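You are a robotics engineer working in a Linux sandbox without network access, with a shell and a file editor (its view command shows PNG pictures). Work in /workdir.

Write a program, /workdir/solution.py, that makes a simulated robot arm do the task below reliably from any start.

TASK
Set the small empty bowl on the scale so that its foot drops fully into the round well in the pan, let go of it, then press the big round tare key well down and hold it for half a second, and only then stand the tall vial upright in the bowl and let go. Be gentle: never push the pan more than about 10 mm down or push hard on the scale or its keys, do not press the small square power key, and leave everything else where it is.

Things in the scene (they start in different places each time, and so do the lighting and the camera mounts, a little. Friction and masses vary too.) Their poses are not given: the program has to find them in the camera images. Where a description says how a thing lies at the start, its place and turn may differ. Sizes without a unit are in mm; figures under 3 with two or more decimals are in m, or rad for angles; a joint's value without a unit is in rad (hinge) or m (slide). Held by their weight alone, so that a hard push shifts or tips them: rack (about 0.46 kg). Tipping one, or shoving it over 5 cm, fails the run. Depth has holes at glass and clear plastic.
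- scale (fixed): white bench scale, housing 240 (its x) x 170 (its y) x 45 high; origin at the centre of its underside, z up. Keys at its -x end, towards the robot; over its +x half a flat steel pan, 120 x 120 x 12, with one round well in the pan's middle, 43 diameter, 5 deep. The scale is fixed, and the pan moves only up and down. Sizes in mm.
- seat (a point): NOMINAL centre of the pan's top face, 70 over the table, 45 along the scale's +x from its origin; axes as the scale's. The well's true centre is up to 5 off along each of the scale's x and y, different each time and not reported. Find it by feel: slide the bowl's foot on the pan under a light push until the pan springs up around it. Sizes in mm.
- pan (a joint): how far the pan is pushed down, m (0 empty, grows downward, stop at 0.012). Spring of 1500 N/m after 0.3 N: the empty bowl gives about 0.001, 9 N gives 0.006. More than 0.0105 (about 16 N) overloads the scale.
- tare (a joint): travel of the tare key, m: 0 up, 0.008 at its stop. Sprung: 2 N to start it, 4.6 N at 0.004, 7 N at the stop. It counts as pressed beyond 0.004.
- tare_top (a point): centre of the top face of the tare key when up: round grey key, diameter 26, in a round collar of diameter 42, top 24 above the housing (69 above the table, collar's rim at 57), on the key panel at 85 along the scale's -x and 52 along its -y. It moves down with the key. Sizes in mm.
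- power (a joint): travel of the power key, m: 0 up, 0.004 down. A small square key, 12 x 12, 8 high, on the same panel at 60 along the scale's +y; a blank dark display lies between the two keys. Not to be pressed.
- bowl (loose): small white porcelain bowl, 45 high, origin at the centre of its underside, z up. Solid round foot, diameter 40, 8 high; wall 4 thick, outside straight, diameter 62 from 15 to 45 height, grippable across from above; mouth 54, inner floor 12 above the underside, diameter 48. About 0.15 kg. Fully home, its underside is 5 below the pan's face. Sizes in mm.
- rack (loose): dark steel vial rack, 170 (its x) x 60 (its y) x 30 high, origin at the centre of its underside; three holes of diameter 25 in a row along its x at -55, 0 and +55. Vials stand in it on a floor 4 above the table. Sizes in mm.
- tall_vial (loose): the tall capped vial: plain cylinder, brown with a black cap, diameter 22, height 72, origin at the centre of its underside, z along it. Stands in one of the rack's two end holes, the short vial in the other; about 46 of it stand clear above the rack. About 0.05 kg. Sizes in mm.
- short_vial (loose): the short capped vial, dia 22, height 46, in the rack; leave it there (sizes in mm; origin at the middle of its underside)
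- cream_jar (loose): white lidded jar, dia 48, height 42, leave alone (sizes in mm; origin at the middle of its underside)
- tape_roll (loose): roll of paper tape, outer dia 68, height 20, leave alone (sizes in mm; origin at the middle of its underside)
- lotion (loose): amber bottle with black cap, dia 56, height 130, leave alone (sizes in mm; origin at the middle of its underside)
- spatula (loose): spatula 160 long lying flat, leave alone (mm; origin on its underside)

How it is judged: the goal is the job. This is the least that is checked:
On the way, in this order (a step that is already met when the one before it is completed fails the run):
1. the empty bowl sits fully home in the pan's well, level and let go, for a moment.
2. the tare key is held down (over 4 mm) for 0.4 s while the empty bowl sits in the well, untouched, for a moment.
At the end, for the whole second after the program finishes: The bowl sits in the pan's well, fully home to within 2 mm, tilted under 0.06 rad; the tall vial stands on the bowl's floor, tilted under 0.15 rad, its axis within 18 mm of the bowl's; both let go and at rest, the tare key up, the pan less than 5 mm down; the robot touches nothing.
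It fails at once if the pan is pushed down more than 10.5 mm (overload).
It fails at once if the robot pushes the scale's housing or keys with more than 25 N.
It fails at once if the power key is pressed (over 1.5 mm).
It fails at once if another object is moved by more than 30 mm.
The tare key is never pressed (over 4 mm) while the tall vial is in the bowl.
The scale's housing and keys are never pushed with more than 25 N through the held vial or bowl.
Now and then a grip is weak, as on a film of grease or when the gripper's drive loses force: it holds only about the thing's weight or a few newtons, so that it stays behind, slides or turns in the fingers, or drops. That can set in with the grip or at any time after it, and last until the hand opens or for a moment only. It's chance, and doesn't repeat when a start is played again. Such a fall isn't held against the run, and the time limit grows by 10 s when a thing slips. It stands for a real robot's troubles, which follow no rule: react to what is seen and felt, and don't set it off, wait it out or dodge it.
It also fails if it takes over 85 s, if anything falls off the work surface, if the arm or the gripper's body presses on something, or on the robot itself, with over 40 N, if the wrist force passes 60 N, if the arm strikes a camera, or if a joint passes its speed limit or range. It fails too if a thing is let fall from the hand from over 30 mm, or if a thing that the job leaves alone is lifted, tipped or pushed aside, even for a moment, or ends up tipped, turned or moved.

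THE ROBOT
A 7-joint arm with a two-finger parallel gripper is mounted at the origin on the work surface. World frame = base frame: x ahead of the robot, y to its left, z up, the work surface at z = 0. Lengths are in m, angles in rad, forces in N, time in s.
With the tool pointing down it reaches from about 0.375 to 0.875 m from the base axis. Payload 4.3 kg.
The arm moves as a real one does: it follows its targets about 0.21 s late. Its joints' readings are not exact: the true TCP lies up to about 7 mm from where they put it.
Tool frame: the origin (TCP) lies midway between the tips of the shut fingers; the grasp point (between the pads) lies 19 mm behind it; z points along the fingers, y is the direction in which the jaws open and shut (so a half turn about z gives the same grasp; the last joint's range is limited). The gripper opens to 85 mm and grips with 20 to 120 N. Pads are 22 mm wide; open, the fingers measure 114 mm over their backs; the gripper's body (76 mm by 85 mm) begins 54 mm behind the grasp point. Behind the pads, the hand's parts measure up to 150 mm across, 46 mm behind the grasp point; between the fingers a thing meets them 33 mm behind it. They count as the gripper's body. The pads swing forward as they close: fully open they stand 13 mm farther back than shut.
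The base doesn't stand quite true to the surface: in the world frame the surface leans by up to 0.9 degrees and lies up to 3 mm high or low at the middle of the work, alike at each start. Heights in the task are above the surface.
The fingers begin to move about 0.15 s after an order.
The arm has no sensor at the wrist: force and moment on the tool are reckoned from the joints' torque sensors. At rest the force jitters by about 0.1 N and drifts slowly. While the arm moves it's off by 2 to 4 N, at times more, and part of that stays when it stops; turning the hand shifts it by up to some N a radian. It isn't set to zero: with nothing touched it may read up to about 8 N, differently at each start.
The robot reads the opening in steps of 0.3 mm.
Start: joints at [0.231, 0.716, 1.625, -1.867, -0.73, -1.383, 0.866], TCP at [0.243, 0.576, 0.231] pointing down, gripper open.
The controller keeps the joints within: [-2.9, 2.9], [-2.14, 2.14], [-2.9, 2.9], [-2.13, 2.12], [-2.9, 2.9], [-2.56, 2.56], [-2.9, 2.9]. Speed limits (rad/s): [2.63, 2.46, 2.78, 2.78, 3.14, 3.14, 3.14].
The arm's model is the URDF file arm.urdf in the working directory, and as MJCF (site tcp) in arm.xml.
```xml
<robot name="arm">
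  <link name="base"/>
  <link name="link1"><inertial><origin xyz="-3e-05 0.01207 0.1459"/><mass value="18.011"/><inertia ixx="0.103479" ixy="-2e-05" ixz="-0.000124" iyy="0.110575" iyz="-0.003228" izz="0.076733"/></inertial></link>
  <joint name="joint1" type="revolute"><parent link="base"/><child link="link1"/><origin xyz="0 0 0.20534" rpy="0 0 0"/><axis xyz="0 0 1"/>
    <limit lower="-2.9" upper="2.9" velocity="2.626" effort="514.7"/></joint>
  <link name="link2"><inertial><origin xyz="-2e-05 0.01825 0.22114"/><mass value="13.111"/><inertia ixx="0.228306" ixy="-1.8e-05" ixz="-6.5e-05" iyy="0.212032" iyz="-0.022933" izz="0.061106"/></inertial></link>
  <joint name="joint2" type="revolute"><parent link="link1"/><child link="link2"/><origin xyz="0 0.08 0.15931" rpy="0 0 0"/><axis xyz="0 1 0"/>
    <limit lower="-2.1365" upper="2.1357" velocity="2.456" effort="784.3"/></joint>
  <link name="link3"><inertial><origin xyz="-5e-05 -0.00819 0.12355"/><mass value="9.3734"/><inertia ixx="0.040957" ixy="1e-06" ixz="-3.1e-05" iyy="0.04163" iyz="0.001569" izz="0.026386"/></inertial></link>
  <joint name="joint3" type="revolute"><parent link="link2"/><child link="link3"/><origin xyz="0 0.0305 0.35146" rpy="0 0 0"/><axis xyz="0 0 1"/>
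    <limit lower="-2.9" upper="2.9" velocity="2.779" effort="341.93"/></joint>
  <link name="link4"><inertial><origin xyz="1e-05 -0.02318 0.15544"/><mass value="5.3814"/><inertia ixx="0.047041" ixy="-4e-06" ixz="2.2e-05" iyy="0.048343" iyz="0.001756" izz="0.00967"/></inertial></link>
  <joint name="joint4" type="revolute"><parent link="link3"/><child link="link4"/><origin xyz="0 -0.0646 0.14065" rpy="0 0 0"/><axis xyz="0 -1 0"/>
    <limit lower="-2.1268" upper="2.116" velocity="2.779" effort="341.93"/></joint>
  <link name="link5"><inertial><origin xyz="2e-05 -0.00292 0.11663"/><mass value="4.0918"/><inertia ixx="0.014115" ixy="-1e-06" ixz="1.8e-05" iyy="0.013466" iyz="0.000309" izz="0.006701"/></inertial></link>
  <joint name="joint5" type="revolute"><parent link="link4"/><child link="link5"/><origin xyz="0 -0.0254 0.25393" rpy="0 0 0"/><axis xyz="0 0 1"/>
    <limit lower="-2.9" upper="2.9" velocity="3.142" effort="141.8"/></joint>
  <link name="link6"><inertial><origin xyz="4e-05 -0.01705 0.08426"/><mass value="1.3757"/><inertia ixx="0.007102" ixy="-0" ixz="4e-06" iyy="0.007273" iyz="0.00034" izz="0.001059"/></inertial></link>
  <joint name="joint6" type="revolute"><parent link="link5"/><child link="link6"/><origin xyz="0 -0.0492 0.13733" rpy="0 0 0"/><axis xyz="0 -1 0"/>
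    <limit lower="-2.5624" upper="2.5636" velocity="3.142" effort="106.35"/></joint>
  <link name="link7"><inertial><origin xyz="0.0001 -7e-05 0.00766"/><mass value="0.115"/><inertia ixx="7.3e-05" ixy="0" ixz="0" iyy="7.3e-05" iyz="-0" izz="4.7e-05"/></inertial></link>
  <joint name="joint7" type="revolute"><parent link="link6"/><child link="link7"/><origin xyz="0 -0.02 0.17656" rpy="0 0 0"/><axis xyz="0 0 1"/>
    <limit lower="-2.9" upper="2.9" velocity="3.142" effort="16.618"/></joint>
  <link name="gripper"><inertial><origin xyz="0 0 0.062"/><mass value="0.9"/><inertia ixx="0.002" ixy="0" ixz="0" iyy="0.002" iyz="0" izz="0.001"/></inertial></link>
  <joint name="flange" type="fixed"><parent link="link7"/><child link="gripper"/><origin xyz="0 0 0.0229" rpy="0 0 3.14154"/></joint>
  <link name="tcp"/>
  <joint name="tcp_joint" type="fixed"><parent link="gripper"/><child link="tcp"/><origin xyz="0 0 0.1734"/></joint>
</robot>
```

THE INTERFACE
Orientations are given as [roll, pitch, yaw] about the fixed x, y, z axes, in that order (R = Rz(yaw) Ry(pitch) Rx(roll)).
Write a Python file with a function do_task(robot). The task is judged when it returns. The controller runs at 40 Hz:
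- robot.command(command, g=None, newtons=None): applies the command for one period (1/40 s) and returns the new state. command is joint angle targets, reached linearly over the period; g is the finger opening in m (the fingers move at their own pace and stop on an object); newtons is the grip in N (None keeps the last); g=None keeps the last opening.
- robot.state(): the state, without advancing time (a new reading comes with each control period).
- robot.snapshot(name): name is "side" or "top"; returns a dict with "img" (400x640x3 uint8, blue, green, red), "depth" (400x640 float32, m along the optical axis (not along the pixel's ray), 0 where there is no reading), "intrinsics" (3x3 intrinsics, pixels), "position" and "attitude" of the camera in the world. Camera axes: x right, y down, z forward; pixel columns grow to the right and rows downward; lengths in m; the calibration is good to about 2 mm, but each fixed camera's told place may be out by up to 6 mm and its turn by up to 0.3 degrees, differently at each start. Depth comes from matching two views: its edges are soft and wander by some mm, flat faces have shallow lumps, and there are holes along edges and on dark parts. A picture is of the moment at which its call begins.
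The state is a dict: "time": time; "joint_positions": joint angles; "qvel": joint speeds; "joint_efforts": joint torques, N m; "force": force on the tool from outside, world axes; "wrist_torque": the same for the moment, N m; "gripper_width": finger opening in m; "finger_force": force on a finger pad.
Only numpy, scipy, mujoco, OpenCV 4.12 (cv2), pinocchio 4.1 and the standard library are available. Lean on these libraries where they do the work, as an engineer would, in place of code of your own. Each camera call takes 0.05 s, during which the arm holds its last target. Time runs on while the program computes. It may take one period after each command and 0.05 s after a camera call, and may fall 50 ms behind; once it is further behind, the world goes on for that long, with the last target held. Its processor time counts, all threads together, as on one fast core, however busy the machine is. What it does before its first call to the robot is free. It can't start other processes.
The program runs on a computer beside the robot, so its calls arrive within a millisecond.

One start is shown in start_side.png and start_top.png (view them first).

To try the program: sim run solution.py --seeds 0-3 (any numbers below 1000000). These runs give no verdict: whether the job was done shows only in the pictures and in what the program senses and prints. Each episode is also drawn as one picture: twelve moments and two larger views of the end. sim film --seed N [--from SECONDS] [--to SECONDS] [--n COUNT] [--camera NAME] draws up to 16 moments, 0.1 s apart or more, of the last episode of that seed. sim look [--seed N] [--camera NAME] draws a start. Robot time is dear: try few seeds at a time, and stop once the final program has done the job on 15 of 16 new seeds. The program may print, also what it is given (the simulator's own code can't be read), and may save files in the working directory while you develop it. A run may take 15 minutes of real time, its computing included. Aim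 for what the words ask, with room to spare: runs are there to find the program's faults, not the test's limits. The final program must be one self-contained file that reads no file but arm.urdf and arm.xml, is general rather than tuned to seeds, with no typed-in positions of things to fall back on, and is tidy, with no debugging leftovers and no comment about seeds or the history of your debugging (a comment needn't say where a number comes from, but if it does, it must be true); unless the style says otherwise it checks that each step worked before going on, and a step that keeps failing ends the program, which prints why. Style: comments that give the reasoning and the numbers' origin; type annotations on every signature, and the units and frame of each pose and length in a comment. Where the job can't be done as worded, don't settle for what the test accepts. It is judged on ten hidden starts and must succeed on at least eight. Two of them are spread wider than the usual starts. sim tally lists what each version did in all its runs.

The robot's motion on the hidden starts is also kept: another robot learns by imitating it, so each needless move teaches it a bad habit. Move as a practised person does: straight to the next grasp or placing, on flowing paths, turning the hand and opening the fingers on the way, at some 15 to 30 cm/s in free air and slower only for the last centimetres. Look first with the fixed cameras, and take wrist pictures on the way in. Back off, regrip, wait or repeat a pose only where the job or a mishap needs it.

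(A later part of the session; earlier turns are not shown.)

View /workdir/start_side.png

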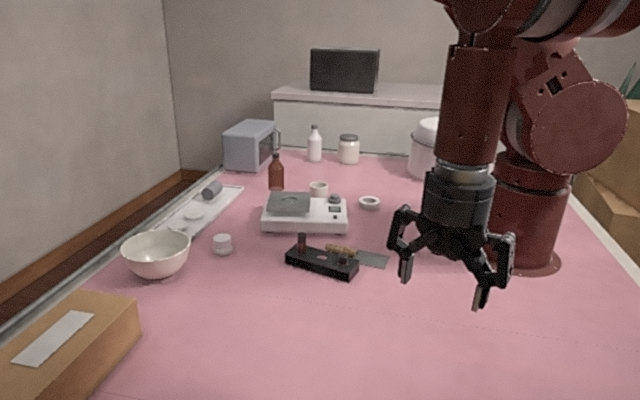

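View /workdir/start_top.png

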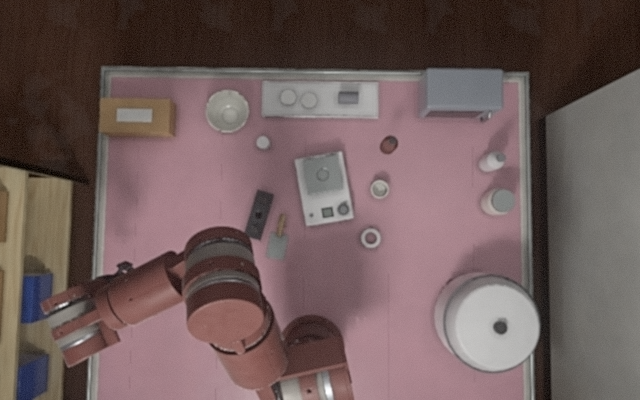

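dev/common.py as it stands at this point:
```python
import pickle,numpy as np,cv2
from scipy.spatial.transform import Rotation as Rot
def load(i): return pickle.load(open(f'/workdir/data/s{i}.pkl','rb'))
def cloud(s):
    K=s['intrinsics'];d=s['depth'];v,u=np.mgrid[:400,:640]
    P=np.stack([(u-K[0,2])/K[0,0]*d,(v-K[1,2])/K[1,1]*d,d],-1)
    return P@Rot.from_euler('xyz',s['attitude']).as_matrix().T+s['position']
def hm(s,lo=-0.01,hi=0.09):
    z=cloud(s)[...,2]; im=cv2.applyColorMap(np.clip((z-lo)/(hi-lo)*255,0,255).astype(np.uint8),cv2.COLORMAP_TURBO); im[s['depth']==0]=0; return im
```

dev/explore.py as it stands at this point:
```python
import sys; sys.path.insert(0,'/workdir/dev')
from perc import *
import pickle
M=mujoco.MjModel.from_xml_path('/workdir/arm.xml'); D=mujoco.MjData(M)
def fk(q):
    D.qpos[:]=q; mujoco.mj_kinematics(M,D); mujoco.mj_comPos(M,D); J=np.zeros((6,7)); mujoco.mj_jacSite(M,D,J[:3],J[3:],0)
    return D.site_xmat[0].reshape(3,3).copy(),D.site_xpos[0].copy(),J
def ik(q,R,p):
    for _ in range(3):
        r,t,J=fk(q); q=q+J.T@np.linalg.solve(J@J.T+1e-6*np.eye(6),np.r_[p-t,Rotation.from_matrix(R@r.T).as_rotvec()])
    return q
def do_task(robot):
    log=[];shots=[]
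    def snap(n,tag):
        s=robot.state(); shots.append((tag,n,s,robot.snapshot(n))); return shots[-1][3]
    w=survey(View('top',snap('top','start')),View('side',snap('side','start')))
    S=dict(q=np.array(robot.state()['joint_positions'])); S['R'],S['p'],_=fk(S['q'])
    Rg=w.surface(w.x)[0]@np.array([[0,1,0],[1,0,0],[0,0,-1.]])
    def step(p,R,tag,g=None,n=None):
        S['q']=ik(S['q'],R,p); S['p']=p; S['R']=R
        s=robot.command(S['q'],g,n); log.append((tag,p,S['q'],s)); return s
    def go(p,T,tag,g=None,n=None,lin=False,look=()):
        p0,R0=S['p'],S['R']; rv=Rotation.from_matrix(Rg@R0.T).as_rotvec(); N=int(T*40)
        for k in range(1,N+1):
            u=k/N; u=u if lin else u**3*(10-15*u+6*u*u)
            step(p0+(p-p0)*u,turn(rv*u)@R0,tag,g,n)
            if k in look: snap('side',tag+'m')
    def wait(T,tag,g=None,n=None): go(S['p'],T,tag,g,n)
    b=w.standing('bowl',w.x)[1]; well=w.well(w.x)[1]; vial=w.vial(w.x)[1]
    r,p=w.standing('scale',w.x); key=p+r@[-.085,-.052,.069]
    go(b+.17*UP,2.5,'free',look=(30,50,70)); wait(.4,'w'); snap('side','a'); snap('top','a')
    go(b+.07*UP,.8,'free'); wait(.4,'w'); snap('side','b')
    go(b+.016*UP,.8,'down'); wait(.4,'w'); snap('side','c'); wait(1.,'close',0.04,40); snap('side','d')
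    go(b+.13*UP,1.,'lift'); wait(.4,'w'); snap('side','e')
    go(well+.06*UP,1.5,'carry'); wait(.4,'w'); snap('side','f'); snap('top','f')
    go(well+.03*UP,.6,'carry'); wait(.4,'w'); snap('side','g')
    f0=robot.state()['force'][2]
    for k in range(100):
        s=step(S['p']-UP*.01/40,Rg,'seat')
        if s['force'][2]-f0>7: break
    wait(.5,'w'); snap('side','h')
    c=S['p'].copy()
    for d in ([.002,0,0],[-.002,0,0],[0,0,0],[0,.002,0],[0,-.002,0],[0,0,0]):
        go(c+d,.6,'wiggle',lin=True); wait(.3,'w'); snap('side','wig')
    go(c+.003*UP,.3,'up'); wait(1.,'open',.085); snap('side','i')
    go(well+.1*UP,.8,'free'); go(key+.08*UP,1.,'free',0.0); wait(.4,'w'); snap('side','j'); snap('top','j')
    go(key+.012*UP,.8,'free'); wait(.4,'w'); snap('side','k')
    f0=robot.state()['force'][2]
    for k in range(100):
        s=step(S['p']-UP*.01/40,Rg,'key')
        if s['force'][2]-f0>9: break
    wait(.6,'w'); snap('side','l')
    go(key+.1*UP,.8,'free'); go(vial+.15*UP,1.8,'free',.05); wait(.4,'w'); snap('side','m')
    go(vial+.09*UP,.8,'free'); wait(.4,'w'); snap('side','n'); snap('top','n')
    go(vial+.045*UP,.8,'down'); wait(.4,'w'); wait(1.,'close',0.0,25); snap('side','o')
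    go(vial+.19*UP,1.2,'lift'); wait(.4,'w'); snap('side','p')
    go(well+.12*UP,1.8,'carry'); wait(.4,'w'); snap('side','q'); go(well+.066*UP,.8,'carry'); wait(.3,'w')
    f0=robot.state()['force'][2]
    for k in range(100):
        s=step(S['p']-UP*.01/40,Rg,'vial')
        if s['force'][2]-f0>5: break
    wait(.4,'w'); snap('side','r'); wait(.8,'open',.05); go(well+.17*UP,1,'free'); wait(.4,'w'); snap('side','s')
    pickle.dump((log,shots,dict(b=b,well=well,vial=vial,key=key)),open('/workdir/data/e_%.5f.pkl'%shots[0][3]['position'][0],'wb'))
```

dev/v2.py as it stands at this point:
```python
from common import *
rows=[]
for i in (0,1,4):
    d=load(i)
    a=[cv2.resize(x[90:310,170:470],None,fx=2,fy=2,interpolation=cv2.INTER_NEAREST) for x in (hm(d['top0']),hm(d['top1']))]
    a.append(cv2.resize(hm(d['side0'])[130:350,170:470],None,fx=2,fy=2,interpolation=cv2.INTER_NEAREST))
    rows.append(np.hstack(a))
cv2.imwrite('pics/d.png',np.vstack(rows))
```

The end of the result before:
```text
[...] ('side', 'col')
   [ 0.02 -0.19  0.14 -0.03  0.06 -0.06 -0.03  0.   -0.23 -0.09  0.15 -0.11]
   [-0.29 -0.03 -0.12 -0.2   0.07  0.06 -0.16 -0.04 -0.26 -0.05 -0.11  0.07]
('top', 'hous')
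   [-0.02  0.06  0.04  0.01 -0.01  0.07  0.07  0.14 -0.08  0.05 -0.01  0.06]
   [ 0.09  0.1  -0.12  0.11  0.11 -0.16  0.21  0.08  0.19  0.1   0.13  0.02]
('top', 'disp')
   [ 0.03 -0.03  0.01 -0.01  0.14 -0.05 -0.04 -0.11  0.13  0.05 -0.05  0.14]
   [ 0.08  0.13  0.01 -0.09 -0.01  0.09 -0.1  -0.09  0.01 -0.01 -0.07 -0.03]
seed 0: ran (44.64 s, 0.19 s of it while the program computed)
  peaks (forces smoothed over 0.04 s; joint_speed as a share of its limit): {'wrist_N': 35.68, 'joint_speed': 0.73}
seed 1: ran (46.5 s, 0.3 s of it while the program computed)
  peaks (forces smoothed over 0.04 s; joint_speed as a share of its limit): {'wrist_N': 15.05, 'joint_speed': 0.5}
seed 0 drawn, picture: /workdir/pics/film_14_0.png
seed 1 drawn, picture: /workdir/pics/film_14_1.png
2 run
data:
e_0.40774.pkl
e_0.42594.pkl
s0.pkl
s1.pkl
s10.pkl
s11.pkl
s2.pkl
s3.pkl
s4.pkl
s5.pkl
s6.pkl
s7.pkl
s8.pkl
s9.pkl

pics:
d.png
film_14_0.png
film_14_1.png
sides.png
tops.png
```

```bash
cd /workdir; mv data/e_0.42594.pkl data/e0.pkl; mv data/e_0.40774.pkl data/e1.pkl
cat >> dev/common.py <<'E'
import mujoco
_M=mujoco.MjModel.from_xml_path('/workdir/arm.xml'); _D=mujoco.MjData(_M)
def fk(q):
    _D.qpos[:]=q; mujoco.mj_kinematics(_M,_D); mujoco.mj_comPos(_M,_D); J=np.zeros((6,7)); mujoco.mj_jacSite(_M,_D,J[:3],J[3:],0)
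    return _D.site_xmat[0].reshape(3,3).copy(),_D.site_xpos[0].copy(),J
def plot(t,series,W=1800,H=230,marks=(),title='',lim=None):
    im=np.full((H,W,3),255,np.uint8); lo,hi=lim or (min(np.min(s) for s in series),max(np.max(s) for s in series)); hi+=1e-9
    X=lambda a:(50+(np.asarray(a)-t[0])/(t[-1]-t[0])*(W-60)); Y=lambda a:H-15-(np.clip(a,lo,hi)-lo)/(hi-lo)*(H-30)
    st=10**np.floor(np.log10((hi-lo)/3)); st*=5 if (hi-lo)/st>20 else 2 if (hi-lo)/st>10 else 1
    for v in np.arange(np.ceil(lo/st)*st,hi,st): y=int(Y(v)); cv2.line(im,(50,y),(W,y),(225,)*3); cv2.putText(im,'%.4g'%v,(0,y+4),0,.4,(0,0,0))
    for v in np.arange(np.ceil(t[0]),t[-1]): x=int(X(v)); cv2.line(im,(x,0),(x,H),(235,)*3); cv2.putText(im,'%d'%v,(x,H-2),0,.4,(0,0,0))
    for v,s in marks: cv2.putText(im,s,(int(X(v)),22),0,.4,(0,0,0))
    for s,c in zip(series,[(0,0,255),(0,160,0),(255,0,0),(0,0,0),(200,0,200),(0,160,200),(160,160,0)]): cv2.polylines(im,[np.c_[X(t),Y(s)].astype(np.int32)],False,c,1,cv2.LINE_AA)
    cv2.putText(im,title,(55,10),0,.4,(0,0,0)); return im
E
cat > dev/p1.py <<'E'
from common import *
ims=[]
for i in (0,1):
    log,shots,o=pickle.load(open(f'data/e{i}.pkl','rb'))
    t=np.array([l[3]['time'] for l in log]); F=np.array([l[3]['force'] for l in log]); P=np.array([fk(l[3]['joint_positions'])[1] for l in log]); C=np.array([l[1] for l in log])
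    marks=[(t[k],log[k][0]) for k in range(1,len(t)) if log[k][0]!=log[k-1][0] and log[k][0]!='w']
    ims+= [plot(t,F.T,H=330,marks=marks,lim=(-14,14)),plot(t,[[l[3]['gripper_width']*1000 for l in log],[l[3]['finger_force'] for l in log]],H=150),plot(t,np.array([l[3]['wrist_torque'] for l in log]).T,H=170,lim=(-1.5,1.5))]
    Q=np.array([l[3]['joint_positions'] for l in log]); print(Q.min(0).round(2),Q.max(0).round(2))
    # lag fit
    from scipy.optimize import least_squares
    tt=np.arange(0,t[-1],.005); u=np.array([np.interp(tt,np.r_[t[0]-.025,t],np.r_[C[0,k],C[:,k]]) for k in range(3)])
    from scipy.signal import lfilter
    def sim(p):
        y=np.array([np.interp(tt-p[0],tt,a) for a in u]); y0=y[:,:1]
        y=y-y0
        for T in p[1:]: a=np.exp(-.005/abs(T)); y=lfilter([1-a],[1,-a],y)
        return np.array([np.interp(t,tt,a) for a in y+y0]).T
    r=least_squares(lambda p:(sim(p)-P).ravel(),[.05,.1,.05]); print(r.x,np.abs(r.fun).max(),r.fun.std())
cv2.imwrite('pics/d.png',np.vstack(ims))
E
python dev/p1.py
```

View /workdir/pics/d.png

View /workdir/pics/film_14_0.png

```text
[-1.72  0.56  1.62 -2.13 -1.34 -1.95 -1.04] [ 0.23  1.57  2.67 -1.67 -0.36 -1.17  0.87]
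[0.18999481 0.06836209 0.00050178] 0.21092364832223615 0.019949739565836584
[-1.92  0.71  1.52 -2.13 -1.18 -1.57 -0.96] [ 0.23  1.15  2.2  -1.73 -0.68 -1.21  0.87]
[0.0440847  0.175907   0.00075418] 0.12005497534427378 0.03638563824557867
```

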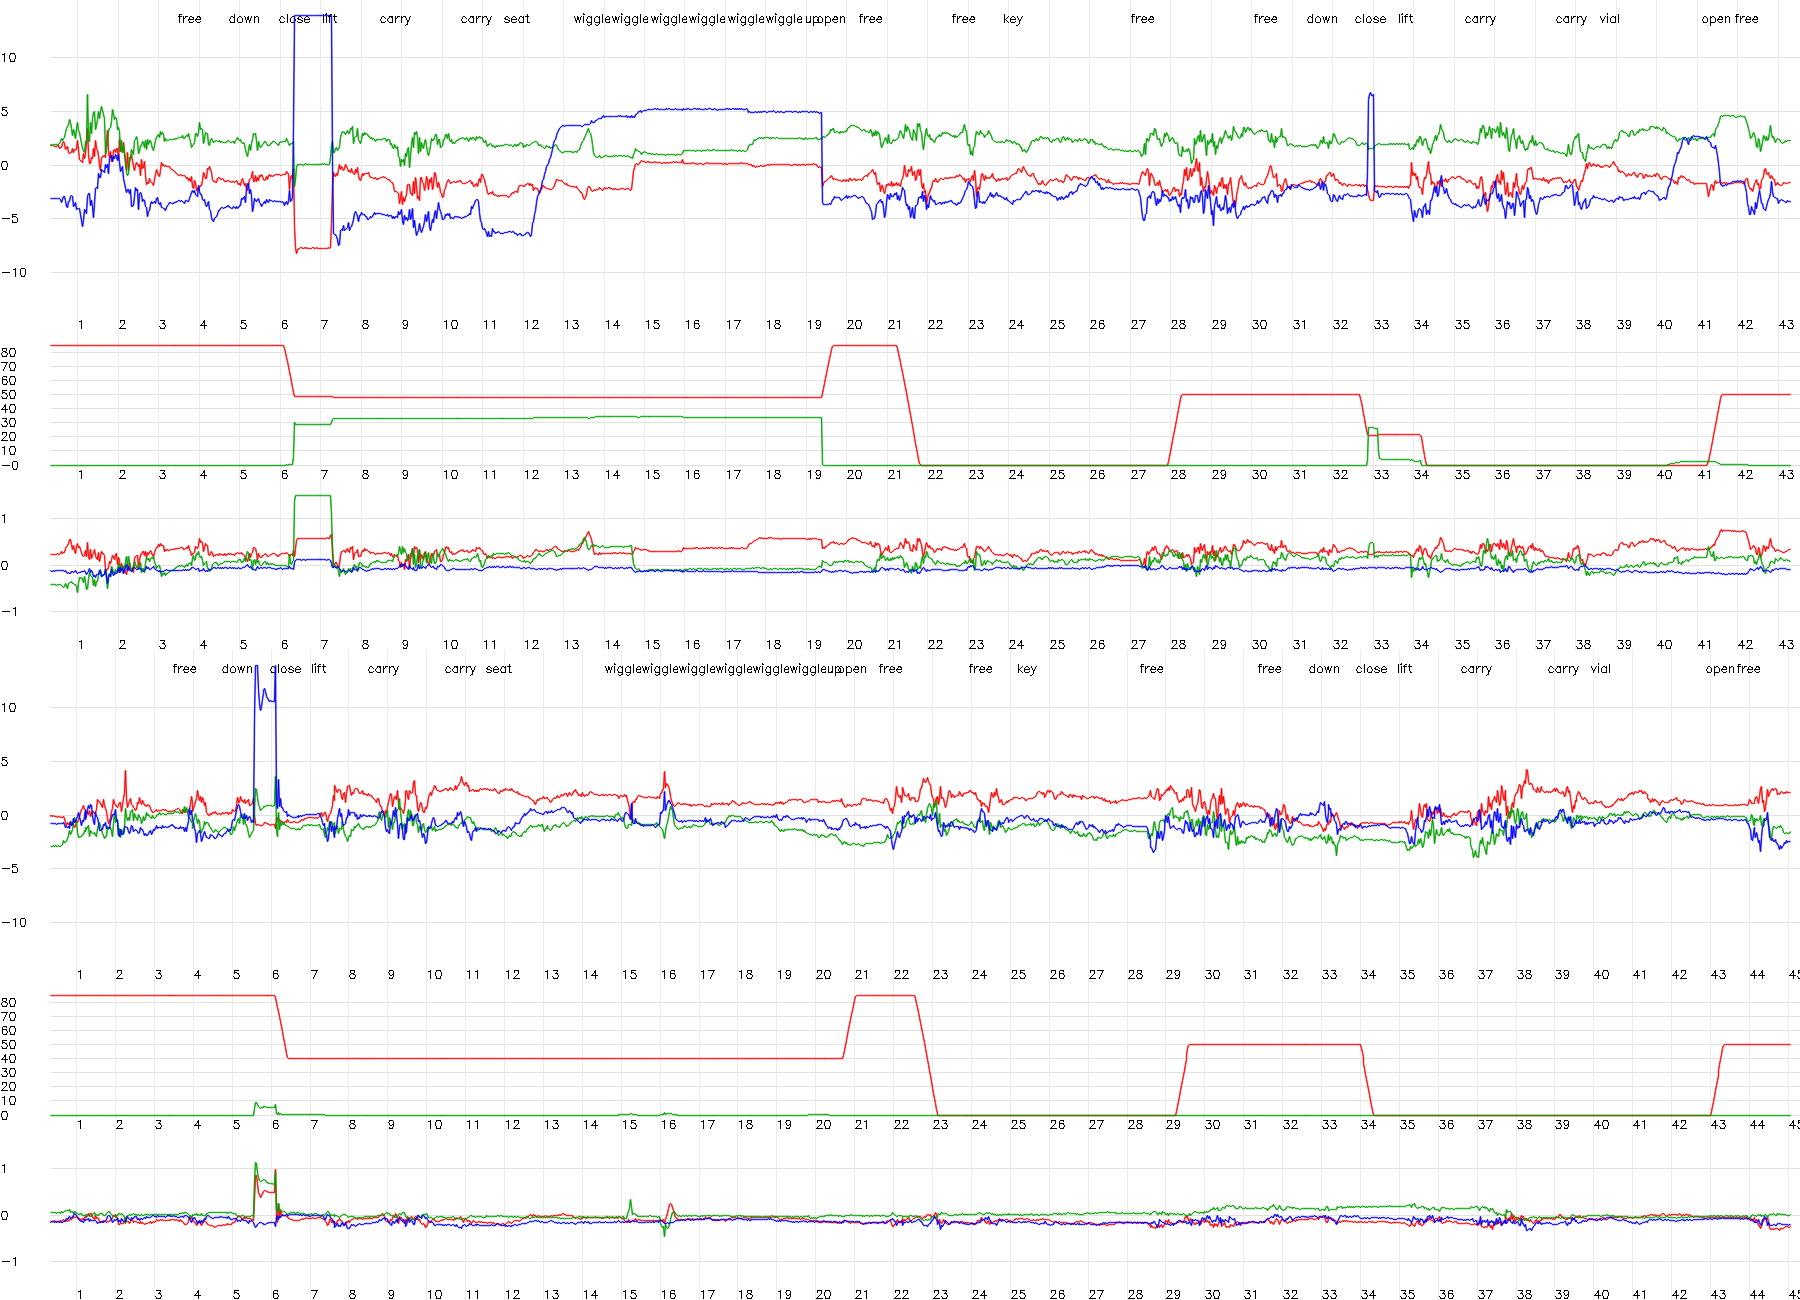

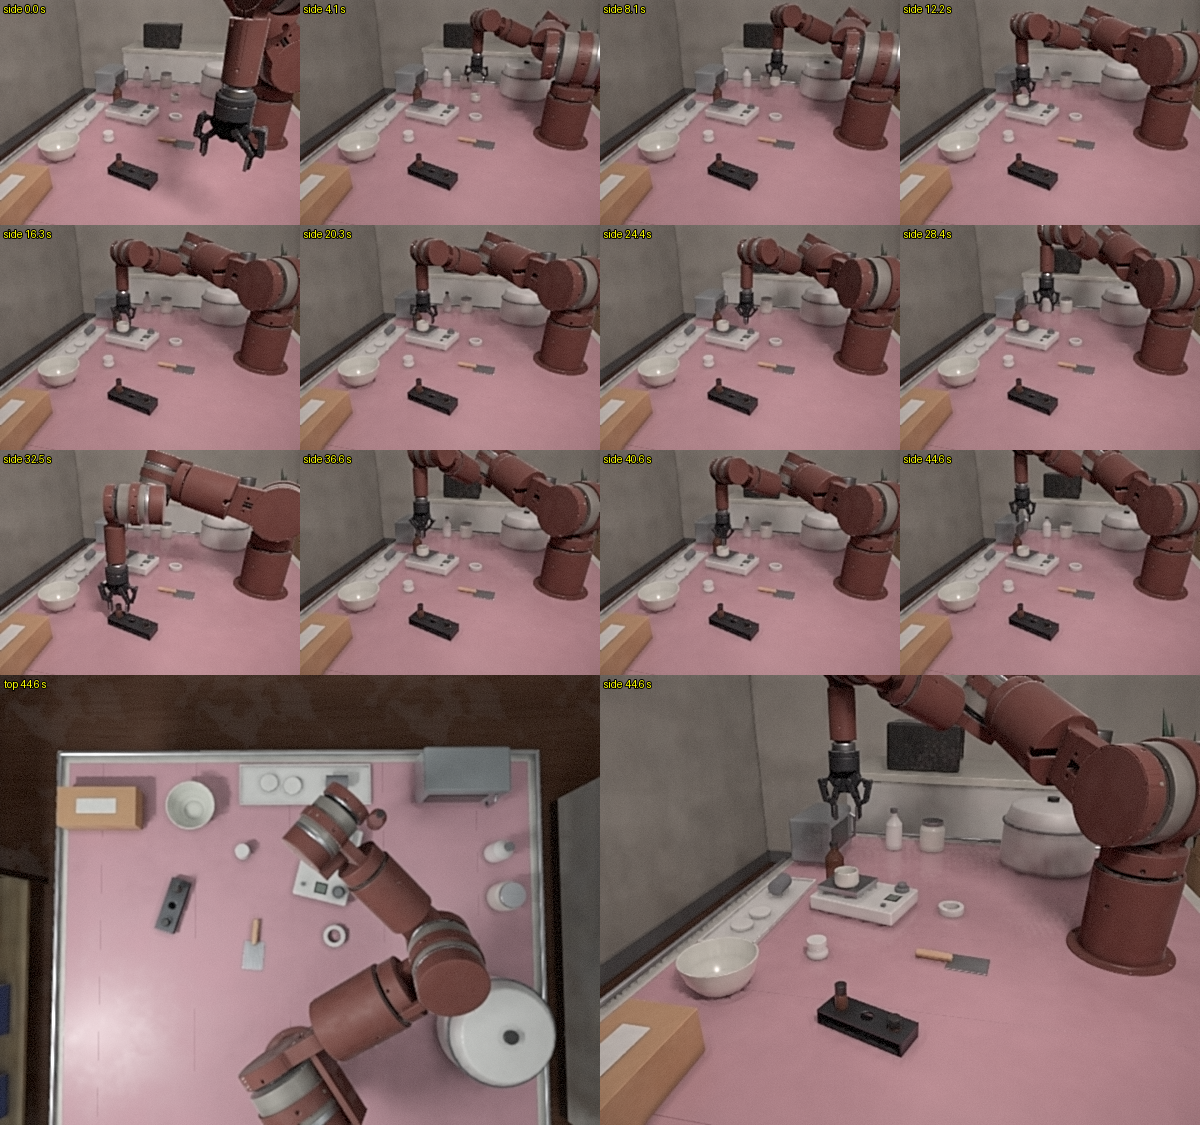

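```bash
cd /workdir; cat > dev/k1.py <<'E'
from common import *
import common
np.set_printoptions(precision=2,suppress=True,linewidth=200)
Rg=np.array([[0,1,0],[1,0,0],[0,0,-1.]])
def solve(q,p,q3):
    q=q.copy(); f=[0,1,3,4,5,6]
    for k in range(300):
        q[2]+=np.clip(q3-q[2],-.03,.03)
        r,t,J=fk(q); J=J[:,f]; e=np.r_[p-t,Rot.from_matrix(Rg@r.T).as_rotvec()]; d=J.T@np.linalg.solve(J@J.T+1e-5*np.eye(6),e); q[f]+=d*min(1,.05/(abs(d).max()+1e-9))
    return q,np.linalg.norm(e),np.linalg.svd(J)[1][-1]
q0=np.array([0.231, 0.716, 1.625, -1.867, -0.73, -1.383, 0.866])
for q3 in (0.8,1.2,1.6,2.0,2.4,2.8):
    q,_,_=solve(q0,np.array([.6,0,.2]),1.6)
    for r in (.38,.42,.46,.55,.7,.8,.86):
        for z in (0.03,0.16):
            qq,e,s=solve(q,np.array([r,0,z]),q3); print(q3,r,z,qq,'%.3f %.2f'%(e,s),common._D.xpos[4]) if z==.03 or r==.42 else None
E
python dev/k1.py
```

```text
0.8 0.38 0.03 [-0.58  0.5   0.8  -2.61 -1.15 -0.39 -0.29] 0.000 0.05 [ 0.27 -0.1   0.77]
0.8 0.42 0.03 [-0.56  0.53  0.8  -2.5  -1.   -0.45 -0.45] 0.000 0.07 [ 0.28 -0.1   0.76]
0.8 0.42 0.16 [-0.54  0.2   0.8  -2.32 -0.23 -0.69 -1.14] 0.000 0.15 [ 0.16 -0.02  0.84]
0.8 0.46 0.03 [-0.55  0.57  0.8  -2.39 -0.91 -0.51 -0.56] 0.000 0.09 [ 0.29 -0.1   0.75]
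0.8 0.55 0.03 [-0.52  0.68  0.8  -2.12 -0.8  -0.68 -0.73] 0.000 0.14 [ 0.33 -0.11  0.72]
0.8 0.7 0.03 [-0.43  0.88  0.8  -1.64 -0.74 -0.96 -0.94] 0.000 0.18 [ 0.4  -0.11  0.64]
0.8 0.8 0.03 [-0.34  1.05  0.8  -1.21 -0.74 -1.17 -1.09] 0.000 0.14 [ 0.45 -0.09  0.57]
0.8 0.86 0.03 [-0.23  1.18  0.8  -0.84 -0.75 -1.34 -1.22] 0.000 0.09 [ 0.48 -0.05  0.51]
1.2 0.38 0.03 [-0.85  0.58  1.2  -2.68 -1.21 -0.58 -0.13] 0.000 0.08 [ 0.28 -0.18  0.74]
1.2 0.42 0.03 [-0.84  0.62  1.2  -2.58 -1.13 -0.64 -0.25] 0.000 0.10 [ 0.29 -0.19  0.73]
1.2 0.42 0.16 [-0.84  0.18  1.2  -2.4  -0.26 -0.69 -1.01] 0.000 0.11 [ 0.16 -0.05  0.84]
1.2 0.46 0.03 [-0.83  0.67  1.2  -2.47 -1.08 -0.72 -0.33] 0.000 0.12 [ 0.3  -0.2   0.71]
1.2 0.55 0.03 [-0.79  0.8   1.2  -2.21 -1.03 -0.89 -0.49] 0.000 0.17 [ 0.34 -0.22  0.66]
1.2 0.7 0.03 [-0.67  1.01  1.2  -1.74 -1.03 -1.17 -0.72] 0.000 0.19 [ 0.41 -0.21  0.58]
1.2 0.8 0.03 [-0.53  1.15  1.2  -1.33 -1.06 -1.35 -0.91] 0.000 0.15 [ 0.45 -0.17  0.51]
1.2 0.86 0.03 [-0.4   1.24  1.2  -0.98 -1.09 -1.47 -1.08] 0.000 0.10 [ 0.48 -0.11  0.47]
1.6 0.38 0.03 [-1.04  0.76  1.6  -2.73 -1.15 -0.85 -0.03] 0.000 0.10 [ 0.29 -0.28  0.68]
1.6 0.42 0.03 [-1.04  0.85  1.6  -2.62 -1.13 -0.97 -0.12] 0.000 0.11 [ 0.3  -0.3   0.64]
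1.6 0.42 0.16 [-1.12  0.2   1.6  -2.46 -0.3  -0.71 -0.85] 0.000 0.07 [ 0.17 -0.09  0.83]
1.6 0.46 0.03 [-1.03  0.93  1.6  -2.51 -1.14 -1.08 -0.19] 0.000 0.12 [ 0.32 -0.31  0.61]
1.6 0.55 0.03 [-0.98  1.1   1.6  -2.26 -1.18 -1.3  -0.33] 0.000 0.16 [ 0.35 -0.32  0.53]
1.6 0.7 0.03 [-0.82  1.29  1.6  -1.79 -1.29 -1.54 -0.6 ] 0.000 0.20 [ 0.42 -0.28  0.44]
1.6 0.8 0.03 [-0.65  1.36  1.6  -1.39 -1.37 -1.64 -0.83] 0.000 0.16 [ 0.46 -0.21  0.4 ]
1.6 0.86 0.03 [-0.51  1.4   1.6  -1.05 -1.44 -1.68 -1.02] 0.000 0.11 [ 0.49 -0.14  0.38]
2.0 0.38 0.03 [-1.16  1.13  2.   -2.75 -1.01 -1.32  0.04] 0.000 0.08 [ 0.31 -0.38  0.52]
2.0 0.42 0.03 [-1.14  1.29  2.   -2.64 -1.07 -1.52 -0.03] 0.000 0.09 [ 0.33 -0.39  0.44]
2.0 0.42 0.16 [-1.32  0.4   2.   -2.51 -0.48 -0.86 -0.53] 0.000 0.04 [ 0.19 -0.2   0.8 ]
2.0 0.46 0.03 [-1.11  1.42  2.   -2.53 -1.13 -1.68 -0.09] 0.000 0.11 [ 0.34 -0.38  0.38]
2.0 0.55 0.03 [-1.01  1.59  2.   -2.27 -1.3  -1.91 -0.27] 0.000 0.15 [ 0.38 -0.34  0.3 ]
2.0 0.7 0.03 [-0.81  1.67  2.   -1.79 -1.57 -2.01 -0.62] 0.000 0.18 [ 0.43 -0.26  0.26]
2.0 0.8 0.03 [-0.64  1.64  2.   -1.37 -1.73 -1.98 -0.89] 0.000 0.15 [ 0.47 -0.18  0.27]
2.0 0.86 0.03 [-0.5   1.6   2.   -1.02 -1.83 -1.92 -1.1 ] 0.000 0.10 [ 0.5  -0.11  0.29]
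2.4 0.38 0.03 [-1.15  1.67  2.4  -2.74 -0.81 -1.96  0.13] 0.000 0.07 [ 0.34 -0.38  0.27]
2.4 0.42 0.03 [-1.08  1.84  2.4  -2.62 -0.93 -2.2   0.06] 0.000 0.09 [ 0.36 -0.33  0.19]
2.4 0.42 0.16 [-1.22  1.16  2.4  -2.52 -0.67 -1.64 -0.06] 0.000 0.07 [ 0.31 -0.39  0.52]
2.4 0.46 0.03 [-1.01  1.94  2.4  -2.51 -1.08 -2.34 -0.04] 0.000 0.11 [ 0.37 -0.29  0.15]
2.4 0.55 0.03 [-0.86  2.03  2.4  -2.24 -1.47 -2.49 -0.35] 0.000 0.11 [ 0.39 -0.22  0.11]
2.4 0.7 0.03 [-0.65  1.97  2.4  -1.71 -2.   -2.39 -0.87] 0.000 0.15 [ 0.44 -0.14  0.13]
2.4 0.8 0.03 [-0.51  1.85  2.4  -1.27 -2.2  -2.21 -1.15] 0.000 0.14 [ 0.48 -0.09  0.19]
2.4 0.86 0.03 [-0.39  1.74  2.4  -0.89 -2.29 -2.05 -1.33] 0.000 0.09 [ 0.5  -0.04  0.24]
2.8 0.38 0.03 [-1.    2.12  2.8  -2.69 -0.52 -2.54  0.31] 0.000 0.09 [ 0.37 -0.25  0.09]
2.8 0.42 0.03 [-0.9   2.21  2.8  -2.57 -0.71 -2.72  0.22] 0.000 0.10 [ 0.37 -0.19  0.05]
2.8 0.42 0.16 [-0.96  1.74  2.8  -2.46 -0.49 -2.37  0.3 ] 0.000 0.12 [ 0.42 -0.3   0.26]
2.8 0.46 0.03 [-0.8   2.25  2.8  -2.46 -1.   -2.83  0.02] 0.000 0.06 [ 0.38 -0.14  0.04]
2.8 0.55 0.03 [-0.54  2.25  2.8  -2.11 -2.15 -2.83 -0.92] 0.000 0.05 [ 0.4  -0.04  0.04]
2.8 0.7 0.03 [-0.39  2.1   2.8  -1.53 -2.64 -2.49 -1.38] 0.000 0.18 [ 0.45 -0.    0.1 ]
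2.8 0.8 0.03 [-0.31  1.93  2.8  -1.09 -2.73 -2.23 -1.5 ] 0.000 0.15 [0.48 0.02 0.17]
2.8 0.86 0.03 [-0.25  1.78  2.8  -0.7  -2.77 -2.02 -1.58] 0.000 0.09 [0.5  0.05 0.24]
```

```bash
cd /workdir; python - <<'E'
s=open('dev/k1.py').read()
s=s.replace("(0.8,1.2,1.6,2.0,2.4,2.8)","(0.4,0,-.4,-.8,-1.2,-1.6)").replace("np.array([.6,0,.2]),1.6)","np.array([.6,0,.2]),1.6); q,_,_=solve(q,np.array([.6,0,.2]),q3)").replace("(.38,.42,.46,.55,.7,.8,.86)","(.38,.42,.46,.5,.55,.7,.8)").replace("r==.42","r in(.42,.5)")
open('dev/k1.py','w').write(s)
E
python dev/k1.py
```

```text
0.4 0.38 0.03 [-0.24  0.5   0.4  -2.5  -0.81 -0.26 -0.67] 0.000 0.04 [ 0.26 -0.01  0.79]
0.4 0.42 0.03 [-0.22  0.53  0.4  -2.37 -0.63 -0.34 -0.84] 0.000 0.07 [ 0.27 -0.01  0.78]
0.4 0.42 0.16 [-0.21  0.25  0.4  -2.22 -0.15 -0.7  -1.28] 0.000 0.20 [0.15 0.02 0.83]
0.4 0.46 0.03 [-0.22  0.57  0.4  -2.25 -0.55 -0.41 -0.94] 0.000 0.10 [ 0.29 -0.01  0.77]
0.4 0.5 0.03 [-0.22  0.61  0.4  -2.14 -0.5  -0.49 -1.01] 0.000 0.13 [ 0.31 -0.01  0.75]
0.4 0.5 0.16 [-0.21  0.38  0.4  -2.02 -0.2  -0.79 -1.26] 0.000 0.23 [0.21 0.01 0.81]
0.4 0.55 0.03 [-0.21  0.66  0.4  -1.99 -0.45 -0.58 -1.07] 0.000 0.16 [ 0.33 -0.02  0.74]
0.4 0.7 0.03 [-0.17  0.87  0.4  -1.49 -0.4  -0.87 -1.21] 0.000 0.19 [ 0.39 -0.02  0.66]
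0.4 0.8 0.03 [-0.12  1.05  0.4  -1.05 -0.39 -1.1  -1.3 ] 0.000 0.14 [ 0.44 -0.    0.59]
0 0.38 0.03 [ 0.13  0.57  0.   -2.28 -0.   -0.29 -1.44] 0.000 0.15 [0.26 0.08 0.78]
0 0.42 0.03 [ 0.12  0.61  0.   -2.18  0.   -0.36 -1.45] 0.000 0.18 [0.27 0.08 0.77]
0 0.42 0.16 [ 0.12  0.34  0.   -2.1  -0.   -0.71 -1.45] 0.000 0.23 [0.16 0.06 0.83]
0 0.46 0.03 [ 0.11  0.64  0.   -2.07 -0.   -0.43 -1.46] 0.000 0.20 [0.29 0.08 0.76]
0 0.5 0.03 [ 0.1   0.68  0.   -1.96  0.   -0.5  -1.47] 0.000 0.22 [0.3  0.08 0.75]
0 0.5 0.16 [ 0.1   0.46  0.   -1.89  0.   -0.8  -1.47] 0.000 0.24 [0.21 0.07 0.81]
0 0.55 0.03 [ 0.09  0.74  0.   -1.82 -0.   -0.59 -1.48] 0.000 0.23 [0.33 0.08 0.73]
0 0.7 0.03 [ 0.07  0.94  0.   -1.32  0.   -0.87 -1.5 ] 0.000 0.19 [0.39 0.07 0.65]
0 0.8 0.03 [ 0.06  1.13  0.   -0.89 -0.   -1.12 -1.51] 0.000 0.14 [0.44 0.07 0.57]
-0.4 0.38 0.03 [ 0.4   0.73 -0.4  -2.09  0.64 -0.44 -2.07] 0.000 0.12 [0.26 0.17 0.75]
-0.4 0.42 0.03 [ 0.39  0.76 -0.4  -2.    0.59 -0.5  -2.01] 0.000 0.15 [0.28 0.17 0.74]
-0.4 0.42 0.16 [ 0.42  0.47 -0.4  -1.97  0.26 -0.75 -1.7 ] 0.000 0.21 [0.16 0.13 0.81]
-0.4 0.46 0.03 [ 0.37  0.8  -0.4  -1.9   0.55 -0.56 -1.97] 0.000 0.18 [0.29 0.17 0.73]
-0.4 0.5 0.03 [ 0.35  0.84 -0.4  -1.79  0.52 -0.62 -1.93] 0.000 0.20 [0.31 0.17 0.71]
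-0.4 0.5 0.16 [ 0.37  0.6  -0.4  -1.75  0.3  -0.85 -1.73] 0.000 0.24 [0.22 0.14 0.79]
-0.4 0.55 0.03 [ 0.33  0.89 -0.4  -1.65  0.49 -0.7  -1.88] 0.000 0.23 [0.33 0.17 0.69]
-0.4 0.7 0.03 [ 0.25  1.08 -0.4  -1.17  0.43 -0.96 -1.77] 0.000 0.20 [0.4  0.16 0.62]
-0.4 0.8 0.03 [ 0.18  1.26 -0.4  -0.74  0.41 -1.19 -1.68] 0.000 0.14 [0.44 0.13 0.54]
-0.8 0.38 0.03 [ 0.6   0.97 -0.8  -1.98  1.11 -0.72 -2.49] 0.000 0.14 [0.28 0.27 0.68]
-0.8 0.42 0.03 [ 0.58  1.   -0.8  -1.88  1.06 -0.76 -2.41] 0.000 0.16 [0.29 0.27 0.67]
-0.8 0.42 0.16 [ 0.64  0.7  -0.8  -1.85  0.64 -0.87 -2.04] 0.000 0.18 [0.18 0.22 0.77]
-0.8 0.46 0.03 [ 0.56  1.03 -0.8  -1.78  1.02 -0.81 -2.34] 0.000 0.18 [0.3  0.27 0.66]
-0.8 0.5 0.03 [ 0.53  1.07 -0.8  -1.67  0.98 -0.86 -2.28] 0.000 0.20 [0.32 0.26 0.64]
-0.8 0.5 0.16 [ 0.57  0.82 -0.8  -1.64  0.68 -0.99 -2.04] 0.000 0.24 [0.24 0.23 0.74]
-0.8 0.55 0.03 [ 0.5   1.11 -0.8  -1.53  0.94 -0.92 -2.2 ] 0.000 0.22 [0.34 0.26 0.62]
-0.8 0.7 0.03 [ 0.36  1.27 -0.8  -1.06  0.86 -1.12 -1.98] 0.000 0.20 [0.4  0.22 0.56]
-0.8 0.8 0.03 [ 0.23  1.4  -0.8  -0.65  0.83 -1.29 -1.81] 0.000 0.15 [0.45 0.17 0.49]
-1.2 0.38 0.03 [ 0.7   1.33 -1.2  -1.93  1.46 -1.14 -2.73] 0.000 0.18 [0.3  0.36 0.54]
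-1.2 0.42 0.03 [ 0.68  1.34 -1.2  -1.82  1.43 -1.16 -2.65] 0.000 0.20 [0.31 0.36 0.54]
-1.2 0.42 0.16 [ 0.73  1.02 -1.2  -1.77  1.06 -1.15 -2.4 ] 0.000 0.20 [0.23 0.32 0.67]
-1.2 0.46 0.03 [ 0.65  1.35 -1.2  -1.72  1.4  -1.18 -2.57] 0.000 0.22 [0.32 0.35 0.53]
-1.2 0.5 0.03 [ 0.62  1.37 -1.2  -1.61  1.37 -1.2  -2.49] 0.000 0.23 [0.33 0.34 0.52]
-1.2 0.5 0.16 [ 0.64  1.11 -1.2  -1.56  1.08 -1.24 -2.32] 0.000 0.25 [0.28 0.32 0.64]
-1.2 0.55 0.03 [ 0.57  1.39 -1.2  -1.47  1.34 -1.23 -2.4 ] 0.000 0.24 [0.35 0.33 0.51]
-1.2 0.7 0.03 [ 0.4   1.47 -1.2  -1.    1.28 -1.32 -2.12] 0.000 0.21 [0.41 0.27 0.48]
-1.2 0.8 0.03 [ 0.23  1.53 -1.2  -0.6   1.24 -1.4  -1.9 ] 0.000 0.15 [0.46 0.2  0.45]
-1.6 0.38 0.03 [ 0.65  1.74 -1.6  -1.93  1.72 -1.66 -2.84] 0.000 0.21 [0.33 0.39 0.34]
-1.6 0.42 0.03 [ 0.63  1.73 -1.6  -1.82  1.72 -1.64 -2.75] 0.000 0.23 [0.33 0.38 0.35]
-1.6 0.42 0.16 [ 0.66  1.41 -1.6  -1.75  1.41 -1.57 -2.66] 0.000 0.23 [0.31 0.38 0.51]
-1.6 0.46 0.03 [ 0.61  1.71 -1.6  -1.72  1.71 -1.62 -2.67] 0.000 0.24 [0.34 0.38 0.36]
-1.6 0.5 0.03 [ 0.58  1.7  -1.6  -1.61  1.7  -1.6  -2.59] 0.000 0.25 [0.35 0.37 0.36]
-1.6 0.5 0.16 [ 0.59  1.44 -1.6  -1.55  1.44 -1.6  -2.53] 0.000 0.25 [0.33 0.36 0.5 ]
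-1.6 0.55 0.03 [ 0.54  1.69 -1.6  -1.47  1.69 -1.59 -2.5 ] 0.000 0.25 [0.37 0.35 0.37]
-1.6 0.7 0.03 [ 0.37  1.66 -1.6  -1.    1.66 -1.55 -2.2 ] 0.000 0.21 [0.42 0.28 0.39]
-1.6 0.8 0.03 [ 0.2   1.64 -1.6  -0.59  1.63 -1.53 -1.96] 0.000 0.16 [0.46 0.21 0.39]
```

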